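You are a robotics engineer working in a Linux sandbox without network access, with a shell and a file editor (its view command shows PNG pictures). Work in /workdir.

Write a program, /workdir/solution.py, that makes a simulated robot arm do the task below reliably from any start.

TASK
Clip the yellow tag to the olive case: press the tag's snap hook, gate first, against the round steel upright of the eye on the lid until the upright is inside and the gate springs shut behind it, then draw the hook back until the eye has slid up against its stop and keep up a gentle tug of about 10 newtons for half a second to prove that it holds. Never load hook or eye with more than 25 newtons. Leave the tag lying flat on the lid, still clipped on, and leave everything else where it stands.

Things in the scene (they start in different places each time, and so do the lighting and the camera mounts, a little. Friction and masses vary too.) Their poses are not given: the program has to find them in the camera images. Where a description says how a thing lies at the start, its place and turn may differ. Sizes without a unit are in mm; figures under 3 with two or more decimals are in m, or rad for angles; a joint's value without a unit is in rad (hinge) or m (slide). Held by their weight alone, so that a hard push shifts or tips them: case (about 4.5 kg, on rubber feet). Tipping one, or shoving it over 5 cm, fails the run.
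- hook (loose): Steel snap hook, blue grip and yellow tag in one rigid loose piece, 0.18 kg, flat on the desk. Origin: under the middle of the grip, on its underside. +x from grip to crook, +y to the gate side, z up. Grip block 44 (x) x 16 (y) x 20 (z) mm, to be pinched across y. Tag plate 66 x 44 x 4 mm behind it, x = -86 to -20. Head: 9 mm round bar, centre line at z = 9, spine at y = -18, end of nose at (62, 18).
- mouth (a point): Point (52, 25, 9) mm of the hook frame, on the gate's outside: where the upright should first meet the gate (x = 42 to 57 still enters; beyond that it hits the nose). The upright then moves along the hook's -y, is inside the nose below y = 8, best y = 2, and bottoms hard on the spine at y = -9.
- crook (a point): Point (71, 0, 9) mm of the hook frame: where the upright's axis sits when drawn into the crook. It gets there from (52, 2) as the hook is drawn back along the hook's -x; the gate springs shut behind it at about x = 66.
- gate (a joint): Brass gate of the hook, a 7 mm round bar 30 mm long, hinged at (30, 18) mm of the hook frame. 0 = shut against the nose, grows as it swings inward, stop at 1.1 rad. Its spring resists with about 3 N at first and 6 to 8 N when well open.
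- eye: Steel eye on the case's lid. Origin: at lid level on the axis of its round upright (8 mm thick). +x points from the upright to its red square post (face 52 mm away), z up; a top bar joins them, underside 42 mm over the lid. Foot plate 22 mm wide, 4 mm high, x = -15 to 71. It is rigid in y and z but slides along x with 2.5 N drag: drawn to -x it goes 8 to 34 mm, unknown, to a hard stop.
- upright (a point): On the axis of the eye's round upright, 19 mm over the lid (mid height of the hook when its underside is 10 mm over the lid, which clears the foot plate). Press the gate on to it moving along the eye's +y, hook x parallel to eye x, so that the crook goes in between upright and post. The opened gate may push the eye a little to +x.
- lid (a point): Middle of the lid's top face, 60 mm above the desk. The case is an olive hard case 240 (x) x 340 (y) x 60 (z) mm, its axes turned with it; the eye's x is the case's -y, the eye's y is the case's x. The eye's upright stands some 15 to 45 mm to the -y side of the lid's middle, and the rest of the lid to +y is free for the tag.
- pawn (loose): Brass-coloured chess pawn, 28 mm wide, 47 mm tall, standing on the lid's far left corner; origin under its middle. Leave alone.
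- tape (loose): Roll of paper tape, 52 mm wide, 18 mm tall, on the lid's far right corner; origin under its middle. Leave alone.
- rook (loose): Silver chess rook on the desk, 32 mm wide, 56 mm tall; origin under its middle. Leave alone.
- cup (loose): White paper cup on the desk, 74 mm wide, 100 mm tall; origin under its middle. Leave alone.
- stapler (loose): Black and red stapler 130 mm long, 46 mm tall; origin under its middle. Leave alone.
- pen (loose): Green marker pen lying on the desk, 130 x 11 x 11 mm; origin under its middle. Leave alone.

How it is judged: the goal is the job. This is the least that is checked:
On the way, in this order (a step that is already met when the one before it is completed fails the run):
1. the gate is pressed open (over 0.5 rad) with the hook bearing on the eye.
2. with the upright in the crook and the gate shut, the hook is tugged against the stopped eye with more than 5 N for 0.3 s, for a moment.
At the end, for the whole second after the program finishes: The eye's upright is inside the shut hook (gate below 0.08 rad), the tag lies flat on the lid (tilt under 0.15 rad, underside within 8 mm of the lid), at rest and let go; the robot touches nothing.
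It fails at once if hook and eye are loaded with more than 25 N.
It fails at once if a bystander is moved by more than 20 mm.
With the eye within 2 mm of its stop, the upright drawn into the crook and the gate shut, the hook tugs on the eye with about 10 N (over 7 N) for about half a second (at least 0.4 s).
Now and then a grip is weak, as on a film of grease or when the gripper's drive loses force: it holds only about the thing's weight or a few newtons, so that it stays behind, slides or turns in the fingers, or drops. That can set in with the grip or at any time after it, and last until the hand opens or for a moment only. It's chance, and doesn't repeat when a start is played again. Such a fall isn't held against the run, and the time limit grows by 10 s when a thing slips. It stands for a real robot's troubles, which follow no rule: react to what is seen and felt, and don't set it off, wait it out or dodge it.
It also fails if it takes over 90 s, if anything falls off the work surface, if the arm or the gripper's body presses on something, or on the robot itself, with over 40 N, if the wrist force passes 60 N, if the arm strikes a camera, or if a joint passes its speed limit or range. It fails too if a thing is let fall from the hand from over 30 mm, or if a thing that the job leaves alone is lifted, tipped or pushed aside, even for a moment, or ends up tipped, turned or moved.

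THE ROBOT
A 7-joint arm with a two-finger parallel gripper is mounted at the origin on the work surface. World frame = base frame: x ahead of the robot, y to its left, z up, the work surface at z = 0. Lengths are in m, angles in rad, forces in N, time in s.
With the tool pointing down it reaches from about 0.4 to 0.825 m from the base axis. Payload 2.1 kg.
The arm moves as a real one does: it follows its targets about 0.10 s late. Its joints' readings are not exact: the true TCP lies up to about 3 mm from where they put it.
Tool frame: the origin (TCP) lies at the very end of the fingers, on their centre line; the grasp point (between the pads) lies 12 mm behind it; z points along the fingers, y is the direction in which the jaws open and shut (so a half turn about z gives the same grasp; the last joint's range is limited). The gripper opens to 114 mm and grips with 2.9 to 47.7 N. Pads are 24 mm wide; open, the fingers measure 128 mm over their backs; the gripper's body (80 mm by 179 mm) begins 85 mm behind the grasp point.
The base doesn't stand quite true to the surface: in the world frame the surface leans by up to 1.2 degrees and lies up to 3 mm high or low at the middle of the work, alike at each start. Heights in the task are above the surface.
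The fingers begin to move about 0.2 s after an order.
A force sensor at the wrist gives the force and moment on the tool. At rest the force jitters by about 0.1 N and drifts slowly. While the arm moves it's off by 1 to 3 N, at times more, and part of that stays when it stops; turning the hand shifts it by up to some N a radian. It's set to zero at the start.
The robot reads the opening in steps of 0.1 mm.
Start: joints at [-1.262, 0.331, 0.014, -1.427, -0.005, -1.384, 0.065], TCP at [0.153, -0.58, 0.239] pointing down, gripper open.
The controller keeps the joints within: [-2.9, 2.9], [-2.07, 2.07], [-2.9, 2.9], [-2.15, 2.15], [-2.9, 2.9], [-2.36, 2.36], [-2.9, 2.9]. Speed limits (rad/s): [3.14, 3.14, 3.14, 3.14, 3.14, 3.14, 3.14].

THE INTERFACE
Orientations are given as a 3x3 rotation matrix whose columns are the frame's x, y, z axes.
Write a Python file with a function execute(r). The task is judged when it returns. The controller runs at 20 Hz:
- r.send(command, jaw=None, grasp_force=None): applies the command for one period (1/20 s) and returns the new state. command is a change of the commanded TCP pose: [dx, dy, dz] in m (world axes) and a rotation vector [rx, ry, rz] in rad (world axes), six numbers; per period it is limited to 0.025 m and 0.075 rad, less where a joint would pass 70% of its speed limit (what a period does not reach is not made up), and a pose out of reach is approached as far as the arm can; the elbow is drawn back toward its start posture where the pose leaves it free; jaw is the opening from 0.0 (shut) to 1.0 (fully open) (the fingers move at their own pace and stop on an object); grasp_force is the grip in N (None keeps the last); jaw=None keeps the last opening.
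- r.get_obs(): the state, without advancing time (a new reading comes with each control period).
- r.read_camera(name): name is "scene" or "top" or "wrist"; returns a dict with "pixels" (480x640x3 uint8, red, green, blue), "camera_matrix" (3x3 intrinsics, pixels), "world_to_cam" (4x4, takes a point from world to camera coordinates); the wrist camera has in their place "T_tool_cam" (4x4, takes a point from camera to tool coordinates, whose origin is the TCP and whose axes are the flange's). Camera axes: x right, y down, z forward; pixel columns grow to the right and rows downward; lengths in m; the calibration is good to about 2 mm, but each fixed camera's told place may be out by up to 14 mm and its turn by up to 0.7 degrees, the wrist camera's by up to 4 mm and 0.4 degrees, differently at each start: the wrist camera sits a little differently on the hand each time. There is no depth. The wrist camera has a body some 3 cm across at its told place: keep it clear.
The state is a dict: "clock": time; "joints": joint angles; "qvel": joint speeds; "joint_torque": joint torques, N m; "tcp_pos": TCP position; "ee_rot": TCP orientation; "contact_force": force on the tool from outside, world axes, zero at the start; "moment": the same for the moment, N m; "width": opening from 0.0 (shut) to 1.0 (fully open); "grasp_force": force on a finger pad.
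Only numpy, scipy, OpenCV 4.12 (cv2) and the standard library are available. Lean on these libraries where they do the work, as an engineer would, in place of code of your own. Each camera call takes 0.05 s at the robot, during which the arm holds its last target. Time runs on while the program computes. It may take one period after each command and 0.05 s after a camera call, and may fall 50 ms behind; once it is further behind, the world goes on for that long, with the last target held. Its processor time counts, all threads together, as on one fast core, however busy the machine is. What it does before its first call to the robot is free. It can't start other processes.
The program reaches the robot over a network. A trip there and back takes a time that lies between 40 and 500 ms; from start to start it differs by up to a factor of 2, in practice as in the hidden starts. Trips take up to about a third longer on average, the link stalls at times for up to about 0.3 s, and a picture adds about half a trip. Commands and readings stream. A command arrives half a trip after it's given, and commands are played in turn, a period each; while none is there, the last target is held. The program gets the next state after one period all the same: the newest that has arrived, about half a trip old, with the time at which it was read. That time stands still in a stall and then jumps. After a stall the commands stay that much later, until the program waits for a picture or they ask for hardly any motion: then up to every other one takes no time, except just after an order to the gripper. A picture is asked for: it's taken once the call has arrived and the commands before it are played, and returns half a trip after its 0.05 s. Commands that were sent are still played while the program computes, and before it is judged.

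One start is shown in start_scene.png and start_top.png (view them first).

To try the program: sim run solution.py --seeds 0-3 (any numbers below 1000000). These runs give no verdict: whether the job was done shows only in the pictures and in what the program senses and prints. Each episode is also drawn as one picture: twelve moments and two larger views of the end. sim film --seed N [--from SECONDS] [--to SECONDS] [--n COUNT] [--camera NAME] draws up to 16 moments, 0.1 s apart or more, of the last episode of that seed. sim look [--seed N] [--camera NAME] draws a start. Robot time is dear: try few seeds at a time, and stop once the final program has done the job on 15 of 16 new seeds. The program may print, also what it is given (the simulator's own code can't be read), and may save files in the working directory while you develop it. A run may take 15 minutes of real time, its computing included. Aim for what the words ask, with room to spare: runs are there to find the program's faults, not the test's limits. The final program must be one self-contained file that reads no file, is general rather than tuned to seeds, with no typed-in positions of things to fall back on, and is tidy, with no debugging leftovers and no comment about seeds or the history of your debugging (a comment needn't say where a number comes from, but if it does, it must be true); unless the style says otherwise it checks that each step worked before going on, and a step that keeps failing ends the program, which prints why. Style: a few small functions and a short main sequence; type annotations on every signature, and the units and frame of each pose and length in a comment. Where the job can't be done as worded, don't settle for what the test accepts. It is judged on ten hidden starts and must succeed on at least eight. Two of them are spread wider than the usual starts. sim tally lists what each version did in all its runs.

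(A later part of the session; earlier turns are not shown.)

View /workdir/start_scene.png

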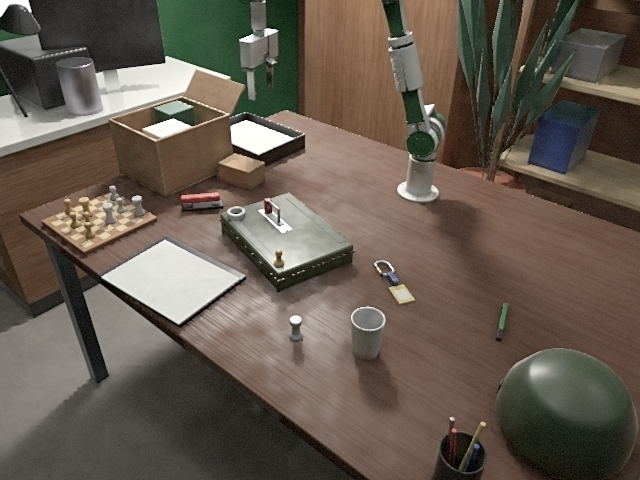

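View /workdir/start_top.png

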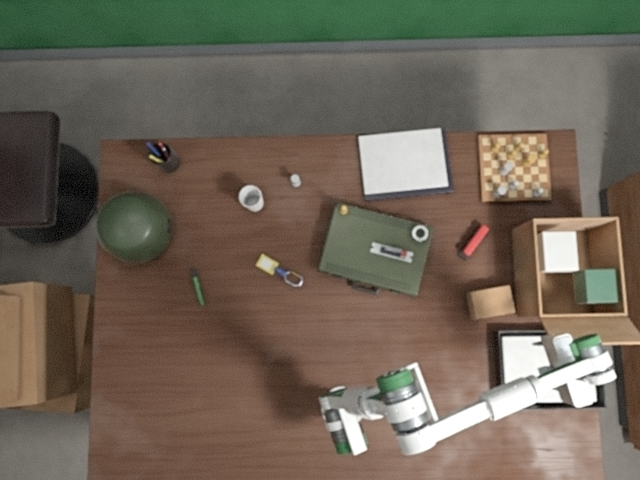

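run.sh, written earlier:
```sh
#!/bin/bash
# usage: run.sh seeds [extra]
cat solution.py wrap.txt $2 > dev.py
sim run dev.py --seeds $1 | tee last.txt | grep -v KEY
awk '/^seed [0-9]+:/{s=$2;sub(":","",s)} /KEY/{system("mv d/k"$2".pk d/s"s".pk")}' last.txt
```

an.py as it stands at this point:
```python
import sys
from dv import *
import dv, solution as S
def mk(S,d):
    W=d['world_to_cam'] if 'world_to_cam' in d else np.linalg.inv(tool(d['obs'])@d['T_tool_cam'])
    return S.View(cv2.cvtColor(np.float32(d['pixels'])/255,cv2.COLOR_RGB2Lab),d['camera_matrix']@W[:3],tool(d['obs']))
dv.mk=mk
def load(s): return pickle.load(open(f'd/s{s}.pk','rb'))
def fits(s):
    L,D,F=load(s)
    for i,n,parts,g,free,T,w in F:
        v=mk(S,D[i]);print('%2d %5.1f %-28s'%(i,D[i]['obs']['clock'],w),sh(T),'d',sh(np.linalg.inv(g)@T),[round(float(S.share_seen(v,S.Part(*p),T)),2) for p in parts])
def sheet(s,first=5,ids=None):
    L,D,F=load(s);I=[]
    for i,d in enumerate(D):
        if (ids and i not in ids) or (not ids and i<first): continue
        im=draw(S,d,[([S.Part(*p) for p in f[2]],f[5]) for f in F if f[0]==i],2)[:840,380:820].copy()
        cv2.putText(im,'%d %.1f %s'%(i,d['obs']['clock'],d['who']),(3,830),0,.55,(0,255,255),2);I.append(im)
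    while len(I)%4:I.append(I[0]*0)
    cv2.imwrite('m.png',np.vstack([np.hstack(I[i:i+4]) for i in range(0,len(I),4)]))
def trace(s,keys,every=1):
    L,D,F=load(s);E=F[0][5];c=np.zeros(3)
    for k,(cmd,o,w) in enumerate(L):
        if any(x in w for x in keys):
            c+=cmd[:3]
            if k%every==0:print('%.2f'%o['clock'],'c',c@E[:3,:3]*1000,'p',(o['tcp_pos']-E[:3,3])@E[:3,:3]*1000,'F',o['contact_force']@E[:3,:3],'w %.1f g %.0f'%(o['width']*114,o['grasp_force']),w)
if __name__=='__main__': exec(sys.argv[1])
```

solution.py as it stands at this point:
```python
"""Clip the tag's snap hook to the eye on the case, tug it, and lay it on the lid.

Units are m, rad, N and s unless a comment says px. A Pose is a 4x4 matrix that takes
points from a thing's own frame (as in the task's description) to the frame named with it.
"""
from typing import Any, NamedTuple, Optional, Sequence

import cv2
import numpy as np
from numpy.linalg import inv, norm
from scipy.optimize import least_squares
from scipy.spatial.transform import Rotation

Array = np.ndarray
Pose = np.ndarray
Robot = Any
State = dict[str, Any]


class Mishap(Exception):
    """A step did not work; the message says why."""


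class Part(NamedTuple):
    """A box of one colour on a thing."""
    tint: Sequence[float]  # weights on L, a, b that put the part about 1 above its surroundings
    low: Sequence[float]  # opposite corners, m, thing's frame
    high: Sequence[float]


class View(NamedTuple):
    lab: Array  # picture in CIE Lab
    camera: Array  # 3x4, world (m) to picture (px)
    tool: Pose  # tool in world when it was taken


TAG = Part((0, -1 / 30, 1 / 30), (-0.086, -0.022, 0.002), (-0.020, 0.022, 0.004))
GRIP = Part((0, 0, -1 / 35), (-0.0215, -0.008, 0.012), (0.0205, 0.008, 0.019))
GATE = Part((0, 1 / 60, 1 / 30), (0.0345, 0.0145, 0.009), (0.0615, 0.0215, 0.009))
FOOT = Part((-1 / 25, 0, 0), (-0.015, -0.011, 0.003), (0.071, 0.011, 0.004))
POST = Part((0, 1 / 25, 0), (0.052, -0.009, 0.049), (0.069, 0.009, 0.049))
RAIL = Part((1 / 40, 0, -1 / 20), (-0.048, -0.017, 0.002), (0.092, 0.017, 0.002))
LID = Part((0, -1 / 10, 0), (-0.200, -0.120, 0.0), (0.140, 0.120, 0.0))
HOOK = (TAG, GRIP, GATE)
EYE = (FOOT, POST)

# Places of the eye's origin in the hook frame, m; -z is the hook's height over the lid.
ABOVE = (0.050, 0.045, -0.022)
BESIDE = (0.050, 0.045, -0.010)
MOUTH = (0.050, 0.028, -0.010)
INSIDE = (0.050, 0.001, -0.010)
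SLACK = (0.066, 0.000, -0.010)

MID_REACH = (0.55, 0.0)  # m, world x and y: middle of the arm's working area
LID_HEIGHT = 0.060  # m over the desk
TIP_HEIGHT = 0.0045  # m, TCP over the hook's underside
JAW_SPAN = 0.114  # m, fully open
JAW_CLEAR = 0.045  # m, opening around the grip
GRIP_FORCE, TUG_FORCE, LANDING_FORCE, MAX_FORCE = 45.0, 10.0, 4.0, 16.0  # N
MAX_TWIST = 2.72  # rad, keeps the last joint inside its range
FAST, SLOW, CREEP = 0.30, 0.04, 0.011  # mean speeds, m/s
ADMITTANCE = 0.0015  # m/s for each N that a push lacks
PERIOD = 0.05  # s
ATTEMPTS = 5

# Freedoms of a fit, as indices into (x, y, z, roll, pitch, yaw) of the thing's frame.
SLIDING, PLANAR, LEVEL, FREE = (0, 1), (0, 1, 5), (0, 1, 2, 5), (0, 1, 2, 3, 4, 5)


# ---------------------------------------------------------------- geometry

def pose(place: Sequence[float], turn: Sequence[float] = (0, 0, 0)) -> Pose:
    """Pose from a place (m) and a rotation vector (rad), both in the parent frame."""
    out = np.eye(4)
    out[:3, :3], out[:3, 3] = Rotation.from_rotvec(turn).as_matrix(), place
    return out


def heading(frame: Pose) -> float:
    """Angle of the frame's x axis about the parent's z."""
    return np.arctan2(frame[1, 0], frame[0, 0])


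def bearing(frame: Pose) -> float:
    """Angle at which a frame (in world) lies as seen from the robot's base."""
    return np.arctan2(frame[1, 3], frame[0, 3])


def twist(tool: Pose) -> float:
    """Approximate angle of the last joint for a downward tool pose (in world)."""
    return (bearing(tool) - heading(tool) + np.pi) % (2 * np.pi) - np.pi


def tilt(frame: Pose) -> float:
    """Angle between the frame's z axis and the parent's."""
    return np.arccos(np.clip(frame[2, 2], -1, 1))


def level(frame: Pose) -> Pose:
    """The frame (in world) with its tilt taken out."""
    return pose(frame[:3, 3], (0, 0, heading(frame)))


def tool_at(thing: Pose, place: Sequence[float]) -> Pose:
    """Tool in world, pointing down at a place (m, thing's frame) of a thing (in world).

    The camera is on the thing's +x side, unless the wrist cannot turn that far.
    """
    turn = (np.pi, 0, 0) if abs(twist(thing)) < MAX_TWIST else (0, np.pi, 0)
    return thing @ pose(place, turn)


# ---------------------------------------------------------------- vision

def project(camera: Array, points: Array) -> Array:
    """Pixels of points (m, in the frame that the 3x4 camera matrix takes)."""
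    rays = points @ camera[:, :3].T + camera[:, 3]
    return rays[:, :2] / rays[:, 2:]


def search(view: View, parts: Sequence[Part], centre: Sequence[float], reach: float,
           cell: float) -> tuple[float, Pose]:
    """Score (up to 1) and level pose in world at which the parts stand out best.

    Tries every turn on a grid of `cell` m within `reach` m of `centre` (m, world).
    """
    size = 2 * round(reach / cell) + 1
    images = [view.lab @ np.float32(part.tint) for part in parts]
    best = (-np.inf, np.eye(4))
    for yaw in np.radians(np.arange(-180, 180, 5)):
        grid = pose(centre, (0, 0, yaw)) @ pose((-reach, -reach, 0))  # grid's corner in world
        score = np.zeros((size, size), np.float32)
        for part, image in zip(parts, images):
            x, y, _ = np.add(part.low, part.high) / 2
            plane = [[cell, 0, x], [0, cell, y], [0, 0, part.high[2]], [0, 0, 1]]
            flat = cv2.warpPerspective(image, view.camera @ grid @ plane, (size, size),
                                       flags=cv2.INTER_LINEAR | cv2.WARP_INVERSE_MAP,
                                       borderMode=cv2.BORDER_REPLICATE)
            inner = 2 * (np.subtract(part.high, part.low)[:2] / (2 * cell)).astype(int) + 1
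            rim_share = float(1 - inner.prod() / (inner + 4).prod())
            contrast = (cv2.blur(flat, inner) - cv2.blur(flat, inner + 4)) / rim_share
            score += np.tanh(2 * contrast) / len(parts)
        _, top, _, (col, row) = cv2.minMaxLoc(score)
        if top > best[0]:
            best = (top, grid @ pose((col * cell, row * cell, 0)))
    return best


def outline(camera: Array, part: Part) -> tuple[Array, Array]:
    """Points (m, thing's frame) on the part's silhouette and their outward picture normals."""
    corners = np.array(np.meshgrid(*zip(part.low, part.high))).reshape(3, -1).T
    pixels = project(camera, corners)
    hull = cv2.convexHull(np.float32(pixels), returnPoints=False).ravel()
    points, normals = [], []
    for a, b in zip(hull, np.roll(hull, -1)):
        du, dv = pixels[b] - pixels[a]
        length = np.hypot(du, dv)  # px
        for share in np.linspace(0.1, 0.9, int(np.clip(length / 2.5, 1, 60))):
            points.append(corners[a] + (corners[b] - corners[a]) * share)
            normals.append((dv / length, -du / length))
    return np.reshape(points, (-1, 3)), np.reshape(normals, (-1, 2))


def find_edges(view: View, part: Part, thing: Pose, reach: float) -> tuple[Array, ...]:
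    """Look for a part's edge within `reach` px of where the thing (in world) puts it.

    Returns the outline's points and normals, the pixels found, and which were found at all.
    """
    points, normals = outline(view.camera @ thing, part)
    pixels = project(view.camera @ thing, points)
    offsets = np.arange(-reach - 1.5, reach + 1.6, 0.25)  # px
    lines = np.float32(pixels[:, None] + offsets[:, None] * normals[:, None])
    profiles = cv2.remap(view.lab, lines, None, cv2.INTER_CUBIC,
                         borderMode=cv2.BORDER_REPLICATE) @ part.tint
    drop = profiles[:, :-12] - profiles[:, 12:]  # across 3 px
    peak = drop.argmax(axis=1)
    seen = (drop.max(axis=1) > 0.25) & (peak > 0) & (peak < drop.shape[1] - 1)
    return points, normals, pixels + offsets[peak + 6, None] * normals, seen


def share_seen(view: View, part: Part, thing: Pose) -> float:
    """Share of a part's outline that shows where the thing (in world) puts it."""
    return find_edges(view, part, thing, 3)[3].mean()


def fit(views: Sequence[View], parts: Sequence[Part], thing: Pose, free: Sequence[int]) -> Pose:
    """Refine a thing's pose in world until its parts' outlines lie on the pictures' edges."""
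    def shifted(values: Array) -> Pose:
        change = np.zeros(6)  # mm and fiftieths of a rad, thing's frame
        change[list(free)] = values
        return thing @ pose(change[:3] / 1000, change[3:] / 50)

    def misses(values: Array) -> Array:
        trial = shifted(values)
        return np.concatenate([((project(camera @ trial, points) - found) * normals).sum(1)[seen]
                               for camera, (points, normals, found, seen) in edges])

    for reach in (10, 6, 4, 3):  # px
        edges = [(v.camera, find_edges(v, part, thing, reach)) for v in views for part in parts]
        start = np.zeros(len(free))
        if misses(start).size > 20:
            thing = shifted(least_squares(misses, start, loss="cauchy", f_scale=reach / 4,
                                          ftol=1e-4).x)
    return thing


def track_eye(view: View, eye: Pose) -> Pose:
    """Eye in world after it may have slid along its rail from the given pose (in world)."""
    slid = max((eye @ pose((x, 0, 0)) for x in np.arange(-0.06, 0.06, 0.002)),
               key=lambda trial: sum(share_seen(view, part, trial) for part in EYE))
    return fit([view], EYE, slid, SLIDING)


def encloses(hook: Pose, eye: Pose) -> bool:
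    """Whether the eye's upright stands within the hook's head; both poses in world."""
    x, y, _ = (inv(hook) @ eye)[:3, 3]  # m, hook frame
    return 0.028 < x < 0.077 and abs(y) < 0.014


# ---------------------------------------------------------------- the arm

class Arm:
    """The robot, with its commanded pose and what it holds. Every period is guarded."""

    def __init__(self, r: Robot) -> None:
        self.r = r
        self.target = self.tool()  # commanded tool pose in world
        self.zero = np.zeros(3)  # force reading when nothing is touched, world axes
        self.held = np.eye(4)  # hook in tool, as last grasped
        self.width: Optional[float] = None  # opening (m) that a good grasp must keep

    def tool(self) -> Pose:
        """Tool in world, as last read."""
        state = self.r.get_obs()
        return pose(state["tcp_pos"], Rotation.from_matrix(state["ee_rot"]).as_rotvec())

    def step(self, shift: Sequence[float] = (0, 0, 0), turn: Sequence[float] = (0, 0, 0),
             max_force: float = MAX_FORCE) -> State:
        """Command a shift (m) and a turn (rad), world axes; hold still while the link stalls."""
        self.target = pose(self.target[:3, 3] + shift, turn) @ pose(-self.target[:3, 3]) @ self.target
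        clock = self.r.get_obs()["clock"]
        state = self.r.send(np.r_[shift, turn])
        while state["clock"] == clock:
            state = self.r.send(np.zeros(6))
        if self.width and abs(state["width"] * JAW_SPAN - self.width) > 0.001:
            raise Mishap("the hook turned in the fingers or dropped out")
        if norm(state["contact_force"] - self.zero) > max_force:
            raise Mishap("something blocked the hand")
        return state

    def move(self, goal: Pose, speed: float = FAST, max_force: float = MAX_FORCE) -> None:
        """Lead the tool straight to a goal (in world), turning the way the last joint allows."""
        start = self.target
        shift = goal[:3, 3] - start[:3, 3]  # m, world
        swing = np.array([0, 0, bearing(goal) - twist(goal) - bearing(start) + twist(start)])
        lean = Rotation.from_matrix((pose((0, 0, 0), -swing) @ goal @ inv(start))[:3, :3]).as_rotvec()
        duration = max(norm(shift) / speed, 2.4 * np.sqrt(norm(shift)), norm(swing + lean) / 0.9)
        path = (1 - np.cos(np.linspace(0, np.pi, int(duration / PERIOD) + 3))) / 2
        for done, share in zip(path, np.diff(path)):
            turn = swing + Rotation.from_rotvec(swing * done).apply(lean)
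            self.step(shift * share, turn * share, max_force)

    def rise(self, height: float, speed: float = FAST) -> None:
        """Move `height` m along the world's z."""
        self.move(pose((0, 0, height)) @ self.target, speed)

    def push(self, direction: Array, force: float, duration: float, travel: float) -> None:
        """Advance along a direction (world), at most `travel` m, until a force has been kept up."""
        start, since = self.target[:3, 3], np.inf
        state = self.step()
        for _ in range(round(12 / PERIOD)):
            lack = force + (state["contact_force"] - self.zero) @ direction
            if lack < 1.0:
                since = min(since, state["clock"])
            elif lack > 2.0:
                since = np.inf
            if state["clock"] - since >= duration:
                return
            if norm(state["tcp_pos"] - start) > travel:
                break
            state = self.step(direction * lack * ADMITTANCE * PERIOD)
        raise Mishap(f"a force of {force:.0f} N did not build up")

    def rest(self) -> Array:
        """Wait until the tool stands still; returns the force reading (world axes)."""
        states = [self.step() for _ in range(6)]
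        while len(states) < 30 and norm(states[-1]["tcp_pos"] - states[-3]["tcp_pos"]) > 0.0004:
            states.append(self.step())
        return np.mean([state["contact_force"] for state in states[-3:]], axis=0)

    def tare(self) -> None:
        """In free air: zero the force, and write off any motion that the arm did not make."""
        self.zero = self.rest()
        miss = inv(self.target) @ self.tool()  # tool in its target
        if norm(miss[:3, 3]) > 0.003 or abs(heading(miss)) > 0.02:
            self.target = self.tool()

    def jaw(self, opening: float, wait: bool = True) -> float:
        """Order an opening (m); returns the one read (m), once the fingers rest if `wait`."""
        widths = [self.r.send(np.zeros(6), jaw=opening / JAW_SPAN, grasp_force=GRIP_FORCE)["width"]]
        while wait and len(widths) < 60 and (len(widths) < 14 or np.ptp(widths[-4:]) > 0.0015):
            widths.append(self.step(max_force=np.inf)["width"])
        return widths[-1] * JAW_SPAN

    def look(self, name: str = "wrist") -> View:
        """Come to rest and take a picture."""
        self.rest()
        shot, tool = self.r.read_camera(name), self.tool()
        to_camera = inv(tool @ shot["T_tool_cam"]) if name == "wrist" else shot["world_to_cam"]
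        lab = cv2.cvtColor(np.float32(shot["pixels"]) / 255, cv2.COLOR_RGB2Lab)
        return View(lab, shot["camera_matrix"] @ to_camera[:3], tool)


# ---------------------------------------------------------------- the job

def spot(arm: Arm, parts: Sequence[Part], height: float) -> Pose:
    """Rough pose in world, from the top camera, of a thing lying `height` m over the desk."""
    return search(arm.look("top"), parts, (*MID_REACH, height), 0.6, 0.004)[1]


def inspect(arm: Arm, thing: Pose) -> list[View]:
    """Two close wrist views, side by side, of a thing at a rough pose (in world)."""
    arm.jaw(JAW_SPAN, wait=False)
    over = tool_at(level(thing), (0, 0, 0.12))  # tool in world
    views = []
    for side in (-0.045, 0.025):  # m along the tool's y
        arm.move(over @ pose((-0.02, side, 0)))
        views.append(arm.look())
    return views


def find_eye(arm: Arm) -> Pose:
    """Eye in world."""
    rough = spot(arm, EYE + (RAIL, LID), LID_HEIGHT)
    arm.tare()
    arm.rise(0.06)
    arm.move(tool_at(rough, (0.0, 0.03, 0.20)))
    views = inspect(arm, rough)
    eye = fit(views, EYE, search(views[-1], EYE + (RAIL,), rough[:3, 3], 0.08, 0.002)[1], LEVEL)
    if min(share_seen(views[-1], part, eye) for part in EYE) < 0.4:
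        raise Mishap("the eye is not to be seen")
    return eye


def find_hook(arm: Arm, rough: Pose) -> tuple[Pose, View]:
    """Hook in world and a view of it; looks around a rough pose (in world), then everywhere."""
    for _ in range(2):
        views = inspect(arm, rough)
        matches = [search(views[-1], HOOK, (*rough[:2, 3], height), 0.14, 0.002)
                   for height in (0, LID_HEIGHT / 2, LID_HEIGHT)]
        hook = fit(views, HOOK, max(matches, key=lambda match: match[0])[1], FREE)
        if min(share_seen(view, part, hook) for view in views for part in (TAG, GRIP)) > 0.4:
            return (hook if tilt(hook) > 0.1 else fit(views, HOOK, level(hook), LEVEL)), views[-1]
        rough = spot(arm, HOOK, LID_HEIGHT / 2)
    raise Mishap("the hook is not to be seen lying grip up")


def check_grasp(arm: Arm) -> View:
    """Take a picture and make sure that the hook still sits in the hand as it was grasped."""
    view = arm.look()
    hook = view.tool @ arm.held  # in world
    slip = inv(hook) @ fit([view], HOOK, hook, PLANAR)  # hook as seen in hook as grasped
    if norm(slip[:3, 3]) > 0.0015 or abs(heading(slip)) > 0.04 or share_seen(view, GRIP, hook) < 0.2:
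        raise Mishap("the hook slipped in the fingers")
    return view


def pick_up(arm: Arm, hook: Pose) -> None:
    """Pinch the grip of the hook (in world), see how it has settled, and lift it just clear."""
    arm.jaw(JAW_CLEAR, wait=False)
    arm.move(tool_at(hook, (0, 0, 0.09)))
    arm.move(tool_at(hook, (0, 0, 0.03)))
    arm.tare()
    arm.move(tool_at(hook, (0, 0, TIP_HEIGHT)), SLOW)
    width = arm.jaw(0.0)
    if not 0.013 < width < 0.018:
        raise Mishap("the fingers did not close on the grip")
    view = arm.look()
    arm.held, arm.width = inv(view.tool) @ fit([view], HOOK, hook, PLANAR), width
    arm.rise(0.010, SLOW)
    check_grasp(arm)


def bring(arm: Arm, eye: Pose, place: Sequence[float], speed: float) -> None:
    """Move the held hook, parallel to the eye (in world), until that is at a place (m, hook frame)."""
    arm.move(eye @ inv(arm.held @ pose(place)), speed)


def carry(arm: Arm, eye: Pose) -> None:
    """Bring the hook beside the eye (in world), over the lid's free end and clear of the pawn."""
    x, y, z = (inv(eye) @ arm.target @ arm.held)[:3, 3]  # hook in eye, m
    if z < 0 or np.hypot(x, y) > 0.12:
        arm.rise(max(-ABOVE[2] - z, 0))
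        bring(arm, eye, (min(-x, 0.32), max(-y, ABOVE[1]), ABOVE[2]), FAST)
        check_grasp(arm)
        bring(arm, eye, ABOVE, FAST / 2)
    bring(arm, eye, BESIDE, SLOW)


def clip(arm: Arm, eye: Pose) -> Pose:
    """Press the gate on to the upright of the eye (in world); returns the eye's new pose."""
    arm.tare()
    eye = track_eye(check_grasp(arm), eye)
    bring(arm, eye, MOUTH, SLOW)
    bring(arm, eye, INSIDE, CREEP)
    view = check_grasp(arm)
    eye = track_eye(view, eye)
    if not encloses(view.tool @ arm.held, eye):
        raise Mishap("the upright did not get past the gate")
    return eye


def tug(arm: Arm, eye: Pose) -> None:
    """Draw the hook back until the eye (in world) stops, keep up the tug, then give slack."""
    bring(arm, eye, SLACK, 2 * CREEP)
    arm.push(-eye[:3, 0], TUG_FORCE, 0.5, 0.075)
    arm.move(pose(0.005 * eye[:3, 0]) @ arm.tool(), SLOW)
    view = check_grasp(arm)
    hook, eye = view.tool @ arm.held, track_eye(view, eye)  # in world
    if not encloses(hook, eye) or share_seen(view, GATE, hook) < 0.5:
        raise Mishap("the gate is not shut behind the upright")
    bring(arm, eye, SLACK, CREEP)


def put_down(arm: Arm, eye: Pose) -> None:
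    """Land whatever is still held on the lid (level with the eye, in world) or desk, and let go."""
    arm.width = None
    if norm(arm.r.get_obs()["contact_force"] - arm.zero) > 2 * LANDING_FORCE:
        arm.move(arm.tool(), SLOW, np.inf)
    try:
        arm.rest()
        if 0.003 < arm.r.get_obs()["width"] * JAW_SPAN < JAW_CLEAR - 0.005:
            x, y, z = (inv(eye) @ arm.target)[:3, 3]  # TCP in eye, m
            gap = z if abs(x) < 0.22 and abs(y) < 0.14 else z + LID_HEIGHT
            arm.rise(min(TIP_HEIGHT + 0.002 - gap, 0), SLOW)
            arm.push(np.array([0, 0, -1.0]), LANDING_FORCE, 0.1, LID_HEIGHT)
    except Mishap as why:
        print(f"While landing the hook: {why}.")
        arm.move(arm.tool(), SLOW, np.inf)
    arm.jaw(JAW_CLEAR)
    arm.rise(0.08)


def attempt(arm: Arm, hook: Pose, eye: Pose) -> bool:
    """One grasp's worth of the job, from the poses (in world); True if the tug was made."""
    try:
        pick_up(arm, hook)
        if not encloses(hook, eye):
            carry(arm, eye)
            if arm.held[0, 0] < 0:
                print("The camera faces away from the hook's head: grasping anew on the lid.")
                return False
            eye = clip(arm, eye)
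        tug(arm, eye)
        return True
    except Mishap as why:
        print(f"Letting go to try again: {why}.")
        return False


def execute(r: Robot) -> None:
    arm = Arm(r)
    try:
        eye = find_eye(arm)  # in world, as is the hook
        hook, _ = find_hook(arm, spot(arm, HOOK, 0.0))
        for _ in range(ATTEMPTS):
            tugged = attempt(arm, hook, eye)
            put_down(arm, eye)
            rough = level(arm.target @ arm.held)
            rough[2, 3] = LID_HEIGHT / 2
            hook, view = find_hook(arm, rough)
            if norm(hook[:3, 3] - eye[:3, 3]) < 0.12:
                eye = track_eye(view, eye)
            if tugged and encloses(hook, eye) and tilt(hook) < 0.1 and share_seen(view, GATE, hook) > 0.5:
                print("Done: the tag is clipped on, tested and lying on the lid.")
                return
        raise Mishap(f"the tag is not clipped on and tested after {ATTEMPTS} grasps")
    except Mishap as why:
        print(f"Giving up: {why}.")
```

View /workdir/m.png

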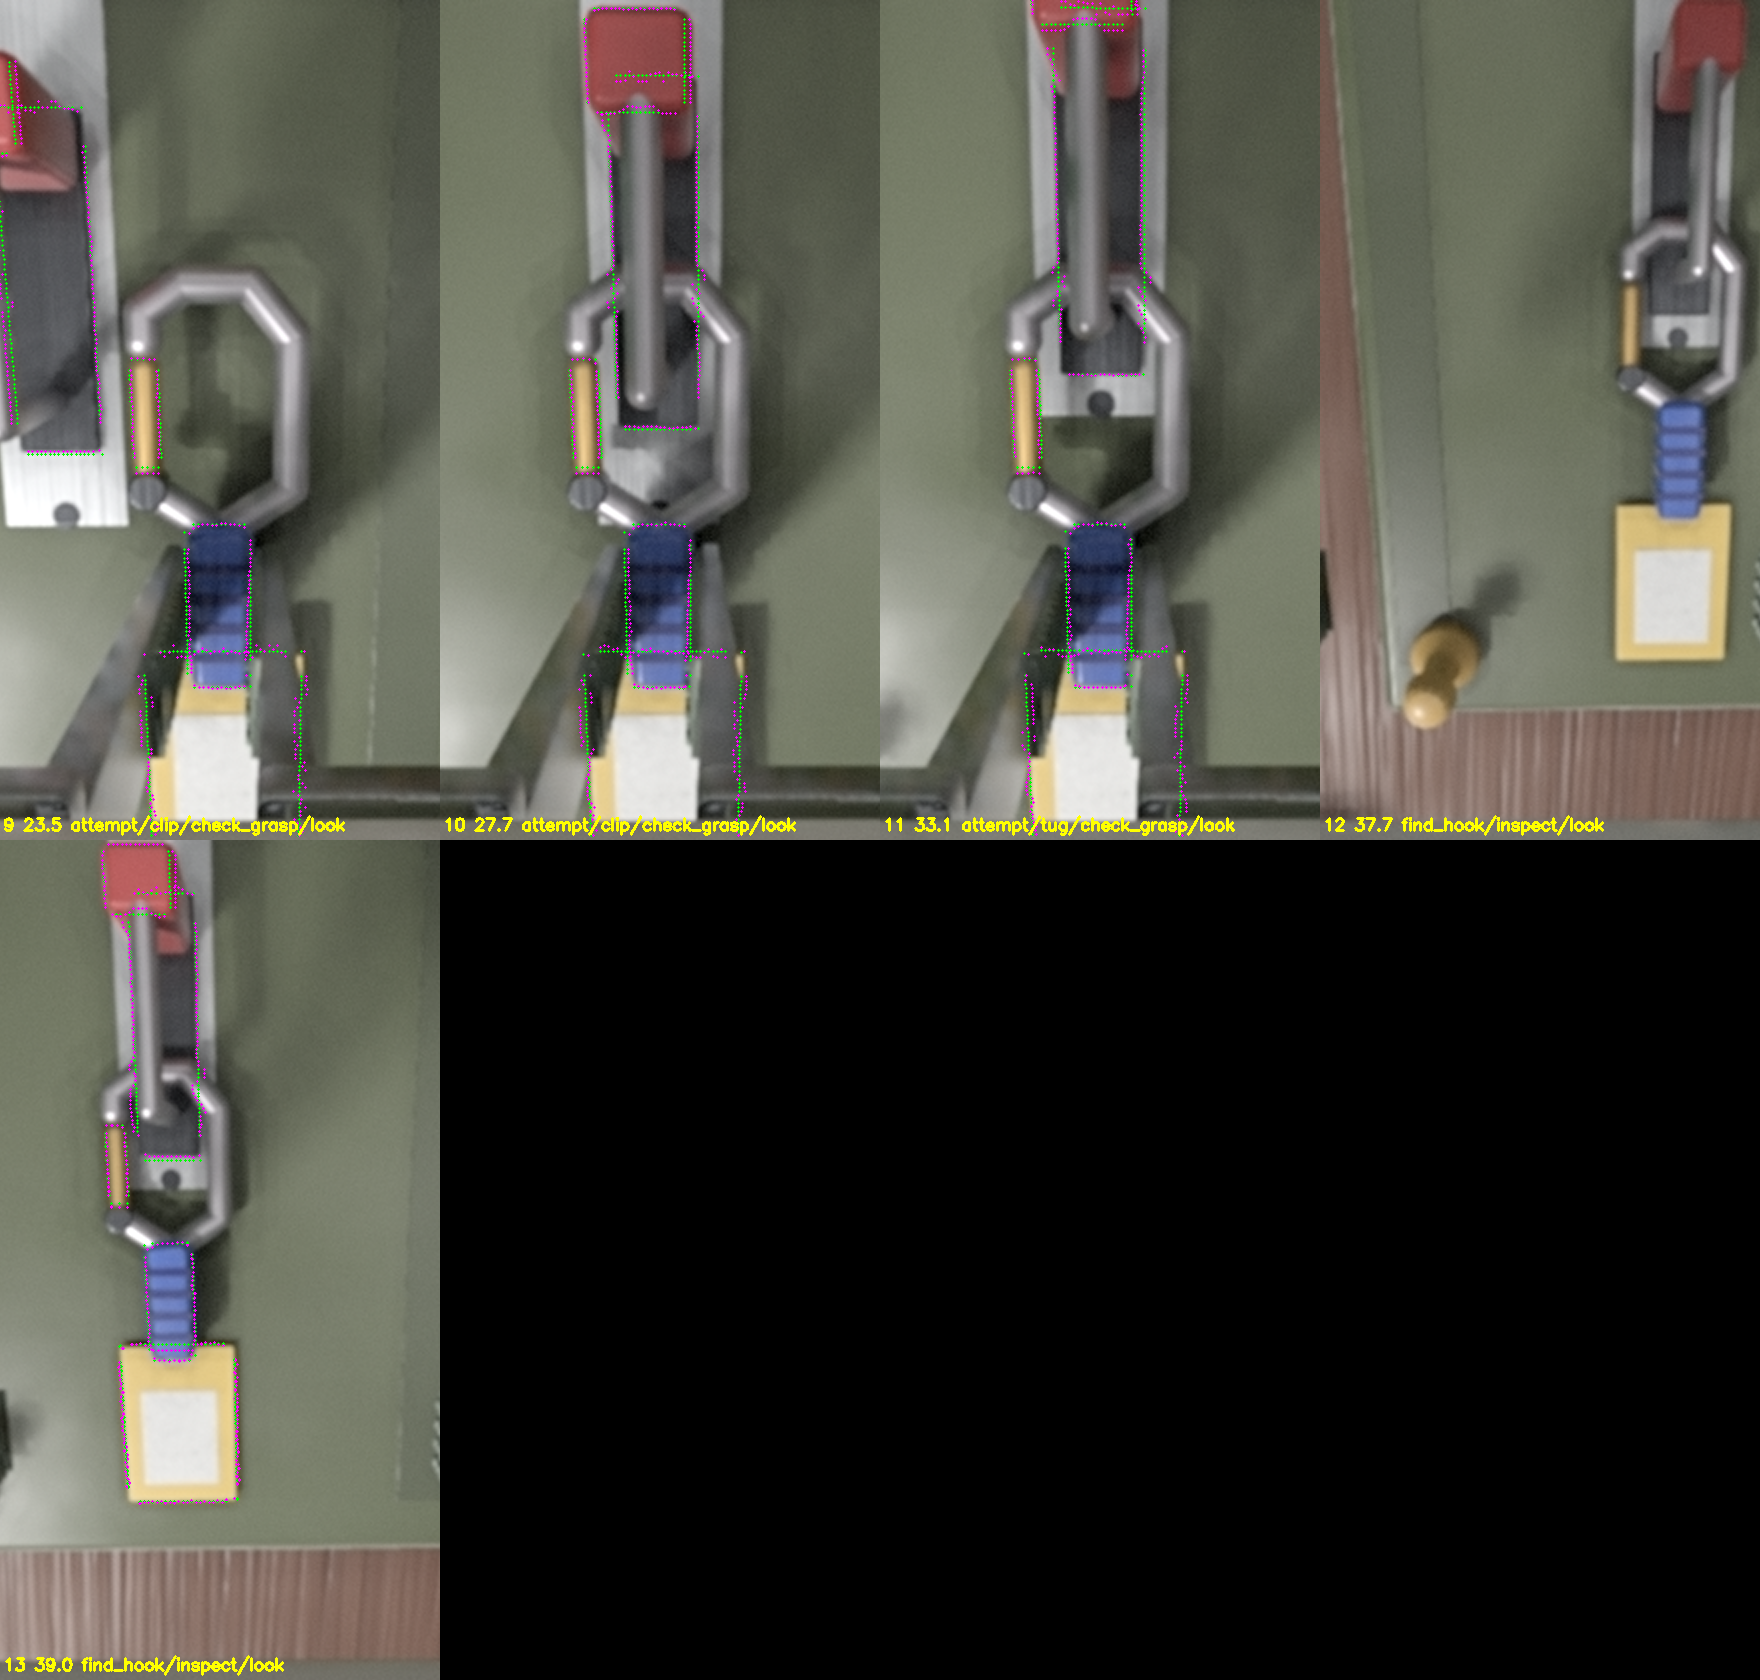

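```bash
cd /workdir; cat > ed.py <<'E'
def edit(pairs,f='solution.py'):
    s=open(f).read()
    for p in pairs:
        if len(p)==2:
            assert s.count(p[0])==1,(s.count(p[0]),p[0]); s=s.replace(*p)
        else:
            a=s.index(p[0]); b=s.index(p[1],a) if p[1] else len(s); s=s[:a]+p[2]+s[b:]
    open(f,'w').write(s)
E
python3 - <<'E'
from ed import edit
edit([
("ADMITTANCE = 0.0015  # m/s for each N that a push lacks\n",""),
("SLACK = (0.066, 0.000, -0.010)\n","SLACK = (0.066, 0.000, -0.010)\nLOW = (0.066, 0.000, -0.003)\n"),
("    def push(","    def rest(",'''    def push(self, velocity: Array, force: float, duration: float) -> None:
        """Advance (m/s, world), slowing as the force builds up, until it has been kept up."""
        start, since = self.target[:3, 3], np.inf
        state = self.step()
        for _ in range(round(15 / PERIOD)):
            share = (self.zero - state["contact_force"]) @ velocity / (norm(velocity) * force)
            if share > 0.85:
                since = min(since, state["clock"])
            elif share < 0.75:
                since = np.inf
            if state["clock"] - since >= duration:
                return
            if norm(state["tcp_pos"] - start) > MAX_PUSH:
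                break
            state = self.step(velocity * (1 - share) * PERIOD)
        raise Mishap(f"a force of {force:.0f} N did not build up")

'''),
("MAX_TWIST =","MAX_PUSH = 0.075  # m that a push may travel\nMAX_TWIST ="),
("def spot(","def inspect(",'''def spot(top: View, name: str, parts: Sequence[Part], height: float) -> Pose:
    """Rough pose in world of a thing lying `height` m over the desk, from the top view."""
    score, thing = search(top, parts, (*MID_REACH, height), 0.65, 0.004)
    if score < MIN_SCORE:
        raise Mishap(f"the top camera does not show the {name}")
    return thing


'''),
("ATTEMPTS = 5\n","MIN_SCORE = 0.33  # of a search that has found its thing\nATTEMPTS = 5\n"),
("def find_eye(","    arm.tare()",'''def find_eye(arm: Arm, rough: Pose) -> Pose:
    """Leave the start and measure the eye in world, given its rough pose (in world)."""
'''),
("    for _ in range(2):\n        views = inspect","def check_grasp(",'''    for _ in range(3):
        views = inspect(arm, rough)
        score, rough = max((search(views[-1], HOOK, (*rough[:2, 3], height), 0.14, 0.002)
                            for height in (0, LID_HEIGHT / 2, LID_HEIGHT)), key=lambda hit: hit[0])
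        hook = fit(views, HOOK, rough, FREE)
        tag, grip, gate = ([share_seen(view, part, hook) for view in views] for part in HOOK)
        if min(*tag, max(grip), max(gate)) > 0.5:
            return (hook if tilt(hook) > 0.1 else fit(views, HOOK, level(hook), LEVEL)), views[-1]
        if score < MIN_SCORE:
            rough = spot(arm.look("top"), "hook", HOOK, LID_HEIGHT / 2)
    raise Mishap("the hook is not to be seen lying grip up with its gate shut")


'''),
("arm.push(-eye[:3, 0], TUG_FORCE, 0.5, 0.075)","arm.push(-0.024 * eye[:3, 0], TUG_FORCE, 0.4)  # the arm's lag makes up the half second"),
("    bring(arm, eye, SLACK, CREEP)\n","    bring(arm, eye, LOW, CREEP)\n"),
("> 2 * LANDING_FORCE","> LANDING_FORCE"),
("abs(x) < 0.22 and abs(y) < 0.14 else z + LID_HEIGHT\n            arm.rise(min(TIP_HEIGHT + 0.002 - gap, 0), SLOW)\n            arm.push(np.array([0, 0, -1.0]), LANDING_FORCE, 0.1, LID_HEIGHT)",
 "abs(x) < 0.30 and abs(y) < 0.20 else z + LID_HEIGHT\n            arm.rise(min(TIP_HEIGHT + 0.010 - gap, 0), SLOW)\n            arm.push(np.array([0, 0, -0.006]), LANDING_FORCE, 0.0)"),
('''        eye = find_eye(arm)  # in world, as is the hook
        hook, _ = find_hook(arm, spot(arm, HOOK, 0.0))
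''','''        top = arm.look("top")
        eye = find_eye(arm, spot(top, "eye", EYE + (RAIL, LID), LID_HEIGHT))  # in world
        hook, _ = find_hook(arm, spot(top, "hook", HOOK, 0.0))  # in world
'''),
])
E
cat >> an.py <<'E'
E
python3 - <<'E'
s=open('/workdir/an.py').read()
s=s.replace("if __name__",'''def summ(s):
    L,D,F=load(s);E=F[0][5];t=np.array([o['clock'] for _,o,_ in L]);f=np.array([o['contact_force'] for _,o,_ in L])@E[:3,:3];W=np.array([w for *_,w in L])
    m=lambda k:np.char.find(W,k)>=0
    q=np.array([o['joints'] for _,o,_ in L]);H=F[1][5]
    out='s%d T%.0f eye %s hook %s q7 %.2f q4 %.2f'%(s,t[-1],sh(E)[[0,1,2,5]].round(),sh(H)[[0,1,2,5]].round(),abs(q[:,6]).max(),q[:,3].min())
    if m('clip/tare').any() and m('tug').any():
        z=f[m('clip/tare')][-3:].mean(0);g=f-z;dt=np.r_[0,np.diff(t)];k=m('tug')
        out+=' press %.1f tug %.1f >7 %.2f >9 %.2f land %.1f pick %.1f'%(np.linalg.norm(g[m('clip')],axis=1).max(),g[k,0].max(),dt[k&(g[:,0]>7)].sum(),dt[k&(g[:,0]>9)].sum(),g[m('put_down'),2].max(),f[m('pick_up'),2].max())
        out+=' zres %.1f'%g[m('put_down/rest')][-3:,0].mean()
    sl=[np.linalg.inv(x[3])@x[5] for x in F if 'check_grasp' in x[6]]
    if sl: out+=' slip %.1f/%.3f'%(max(np.linalg.norm(x[:3,3]) for x in sl)*1e3,max(abs(S.heading(x)) for x in sl))
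    if F[-1][6].endswith('track_eye'): out+=' end %s'%sh(np.linalg.inv(F[-2][5])@F[-1][5])[[0,1,2,5]]+' slid %.0f'%sh(np.linalg.inv(E)@F[-1][5])[0]
    print(out)
def ends(ss):
    I=[]
    for s in ss:
        im=load(s)[1][-1]['pixels'][:400,160:400,::-1].copy();cv2.putText(im,str(s),(3,390),0,.7,(0,255,255),2);I.append(im)
    while len(I)%8:I.append(I[0]*0)
    cv2.imwrite('m.png',np.vstack([np.hstack(I[i:i+8]) for i in range(0,len(I),8)]))
if __name__''')
open('/workdir/an.py','w').write(s)
E
./run.sh 4-7; python3 an.py "[summ(s) for s in range(4,8)];ends(range(4,8))"
```

View /workdir/m.png

```text
seed 4: ran (38.49 s, 1.31 s of it while the program computed)
  peaks (forces smoothed over 0.04 s; joint_speed as a share of its limit): {'wrist_N': 18.07, 'joint_speed': 0.44}
  printed:
    Letting go to try again: the hook slipped in the fingers.
    Giving up: something blocked the hand.
seed 5: ran (39.43 s, 1.68 s of it while the program computed)
  peaks (forces smoothed over 0.04 s; joint_speed as a share of its limit): {'wrist_N': 10.88, 'joint_speed': 0.42}
  printed:
    Done: the tag is clipped on, tested and lying on the lid.
seed 6: ran (41.93 s, 1.72 s of it while the program computed)
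  peaks (forces smoothed over 0.04 s; joint_speed as a share of its limit): {'wrist_N': 10.73, 'joint_speed': 0.38}
  printed:
    Done: the tag is clipped on, tested and lying on the lid.
seed 7: ran (51.43 s, 1.98 s of it while the program computed)
  peaks (forces smoothed over 0.04 s; joint_speed as a share of its limit): {'wrist_N': 9.75, 'joint_speed': 0.41}
  printed:
    Letting go to try again: the hook slipped in the fingers.
    Done: the tag is clipped on, tested and lying on the lid.
seed 4 drawn, picture: /workdir/pics/film_8_4.png
seed 5 drawn, picture: /workdir/pics/film_8_5.png
seed 6 drawn, picture: /workdir/pics/film_8_6.png
seed 7 drawn, picture: /workdir/pics/film_8_7.png
4 run
s4 T37 eye [ 537.  -76.   59. -105.] hook [395. 350.  -6. -71.] q7 2.54 q4 -1.94 press 5.9 tug 9.5 >7 1.15 >9 0.50 land 16.3 pick 1.8 zres 0.2 slip 1.8/0.003
s5 T38 eye [ 473. -220.   57.  -91.] hook [ 397.  379.   -4. -103.] q7 2.85 q4 -2.08 press 6.5 tug 10.5 >7 1.10 >9 0.55 land 8.0 pick 1.6 zres -0.1 slip 0.5/0.003 end [67.2 -1.6 -0.5 -0.2] slid -23
s6 T40 eye [ 555. -223.   62.  -95.] hook [524. 423.   5. -85.] q7 2.42 q4 -1.86 press 6.3 tug 10.0 >7 0.96 >9 0.75 land 8.8 pick 2.0 zres -0.5 slip 0.5/0.002 end [66.3 -1.5 -0.9  0.2] slid -33
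s7 T50 eye [ 576. -120.   63.  -99.] hook [427. 334.   5. -76.] q7 2.32 q4 -1.94 press 5.9 tug 9.7 >7 0.94 >9 0.46 land 10.3 pick 4.1 zres -0.0 slip 1.9/0.006 end [66.1  1.1 -3.9  0.1] slid -15
```

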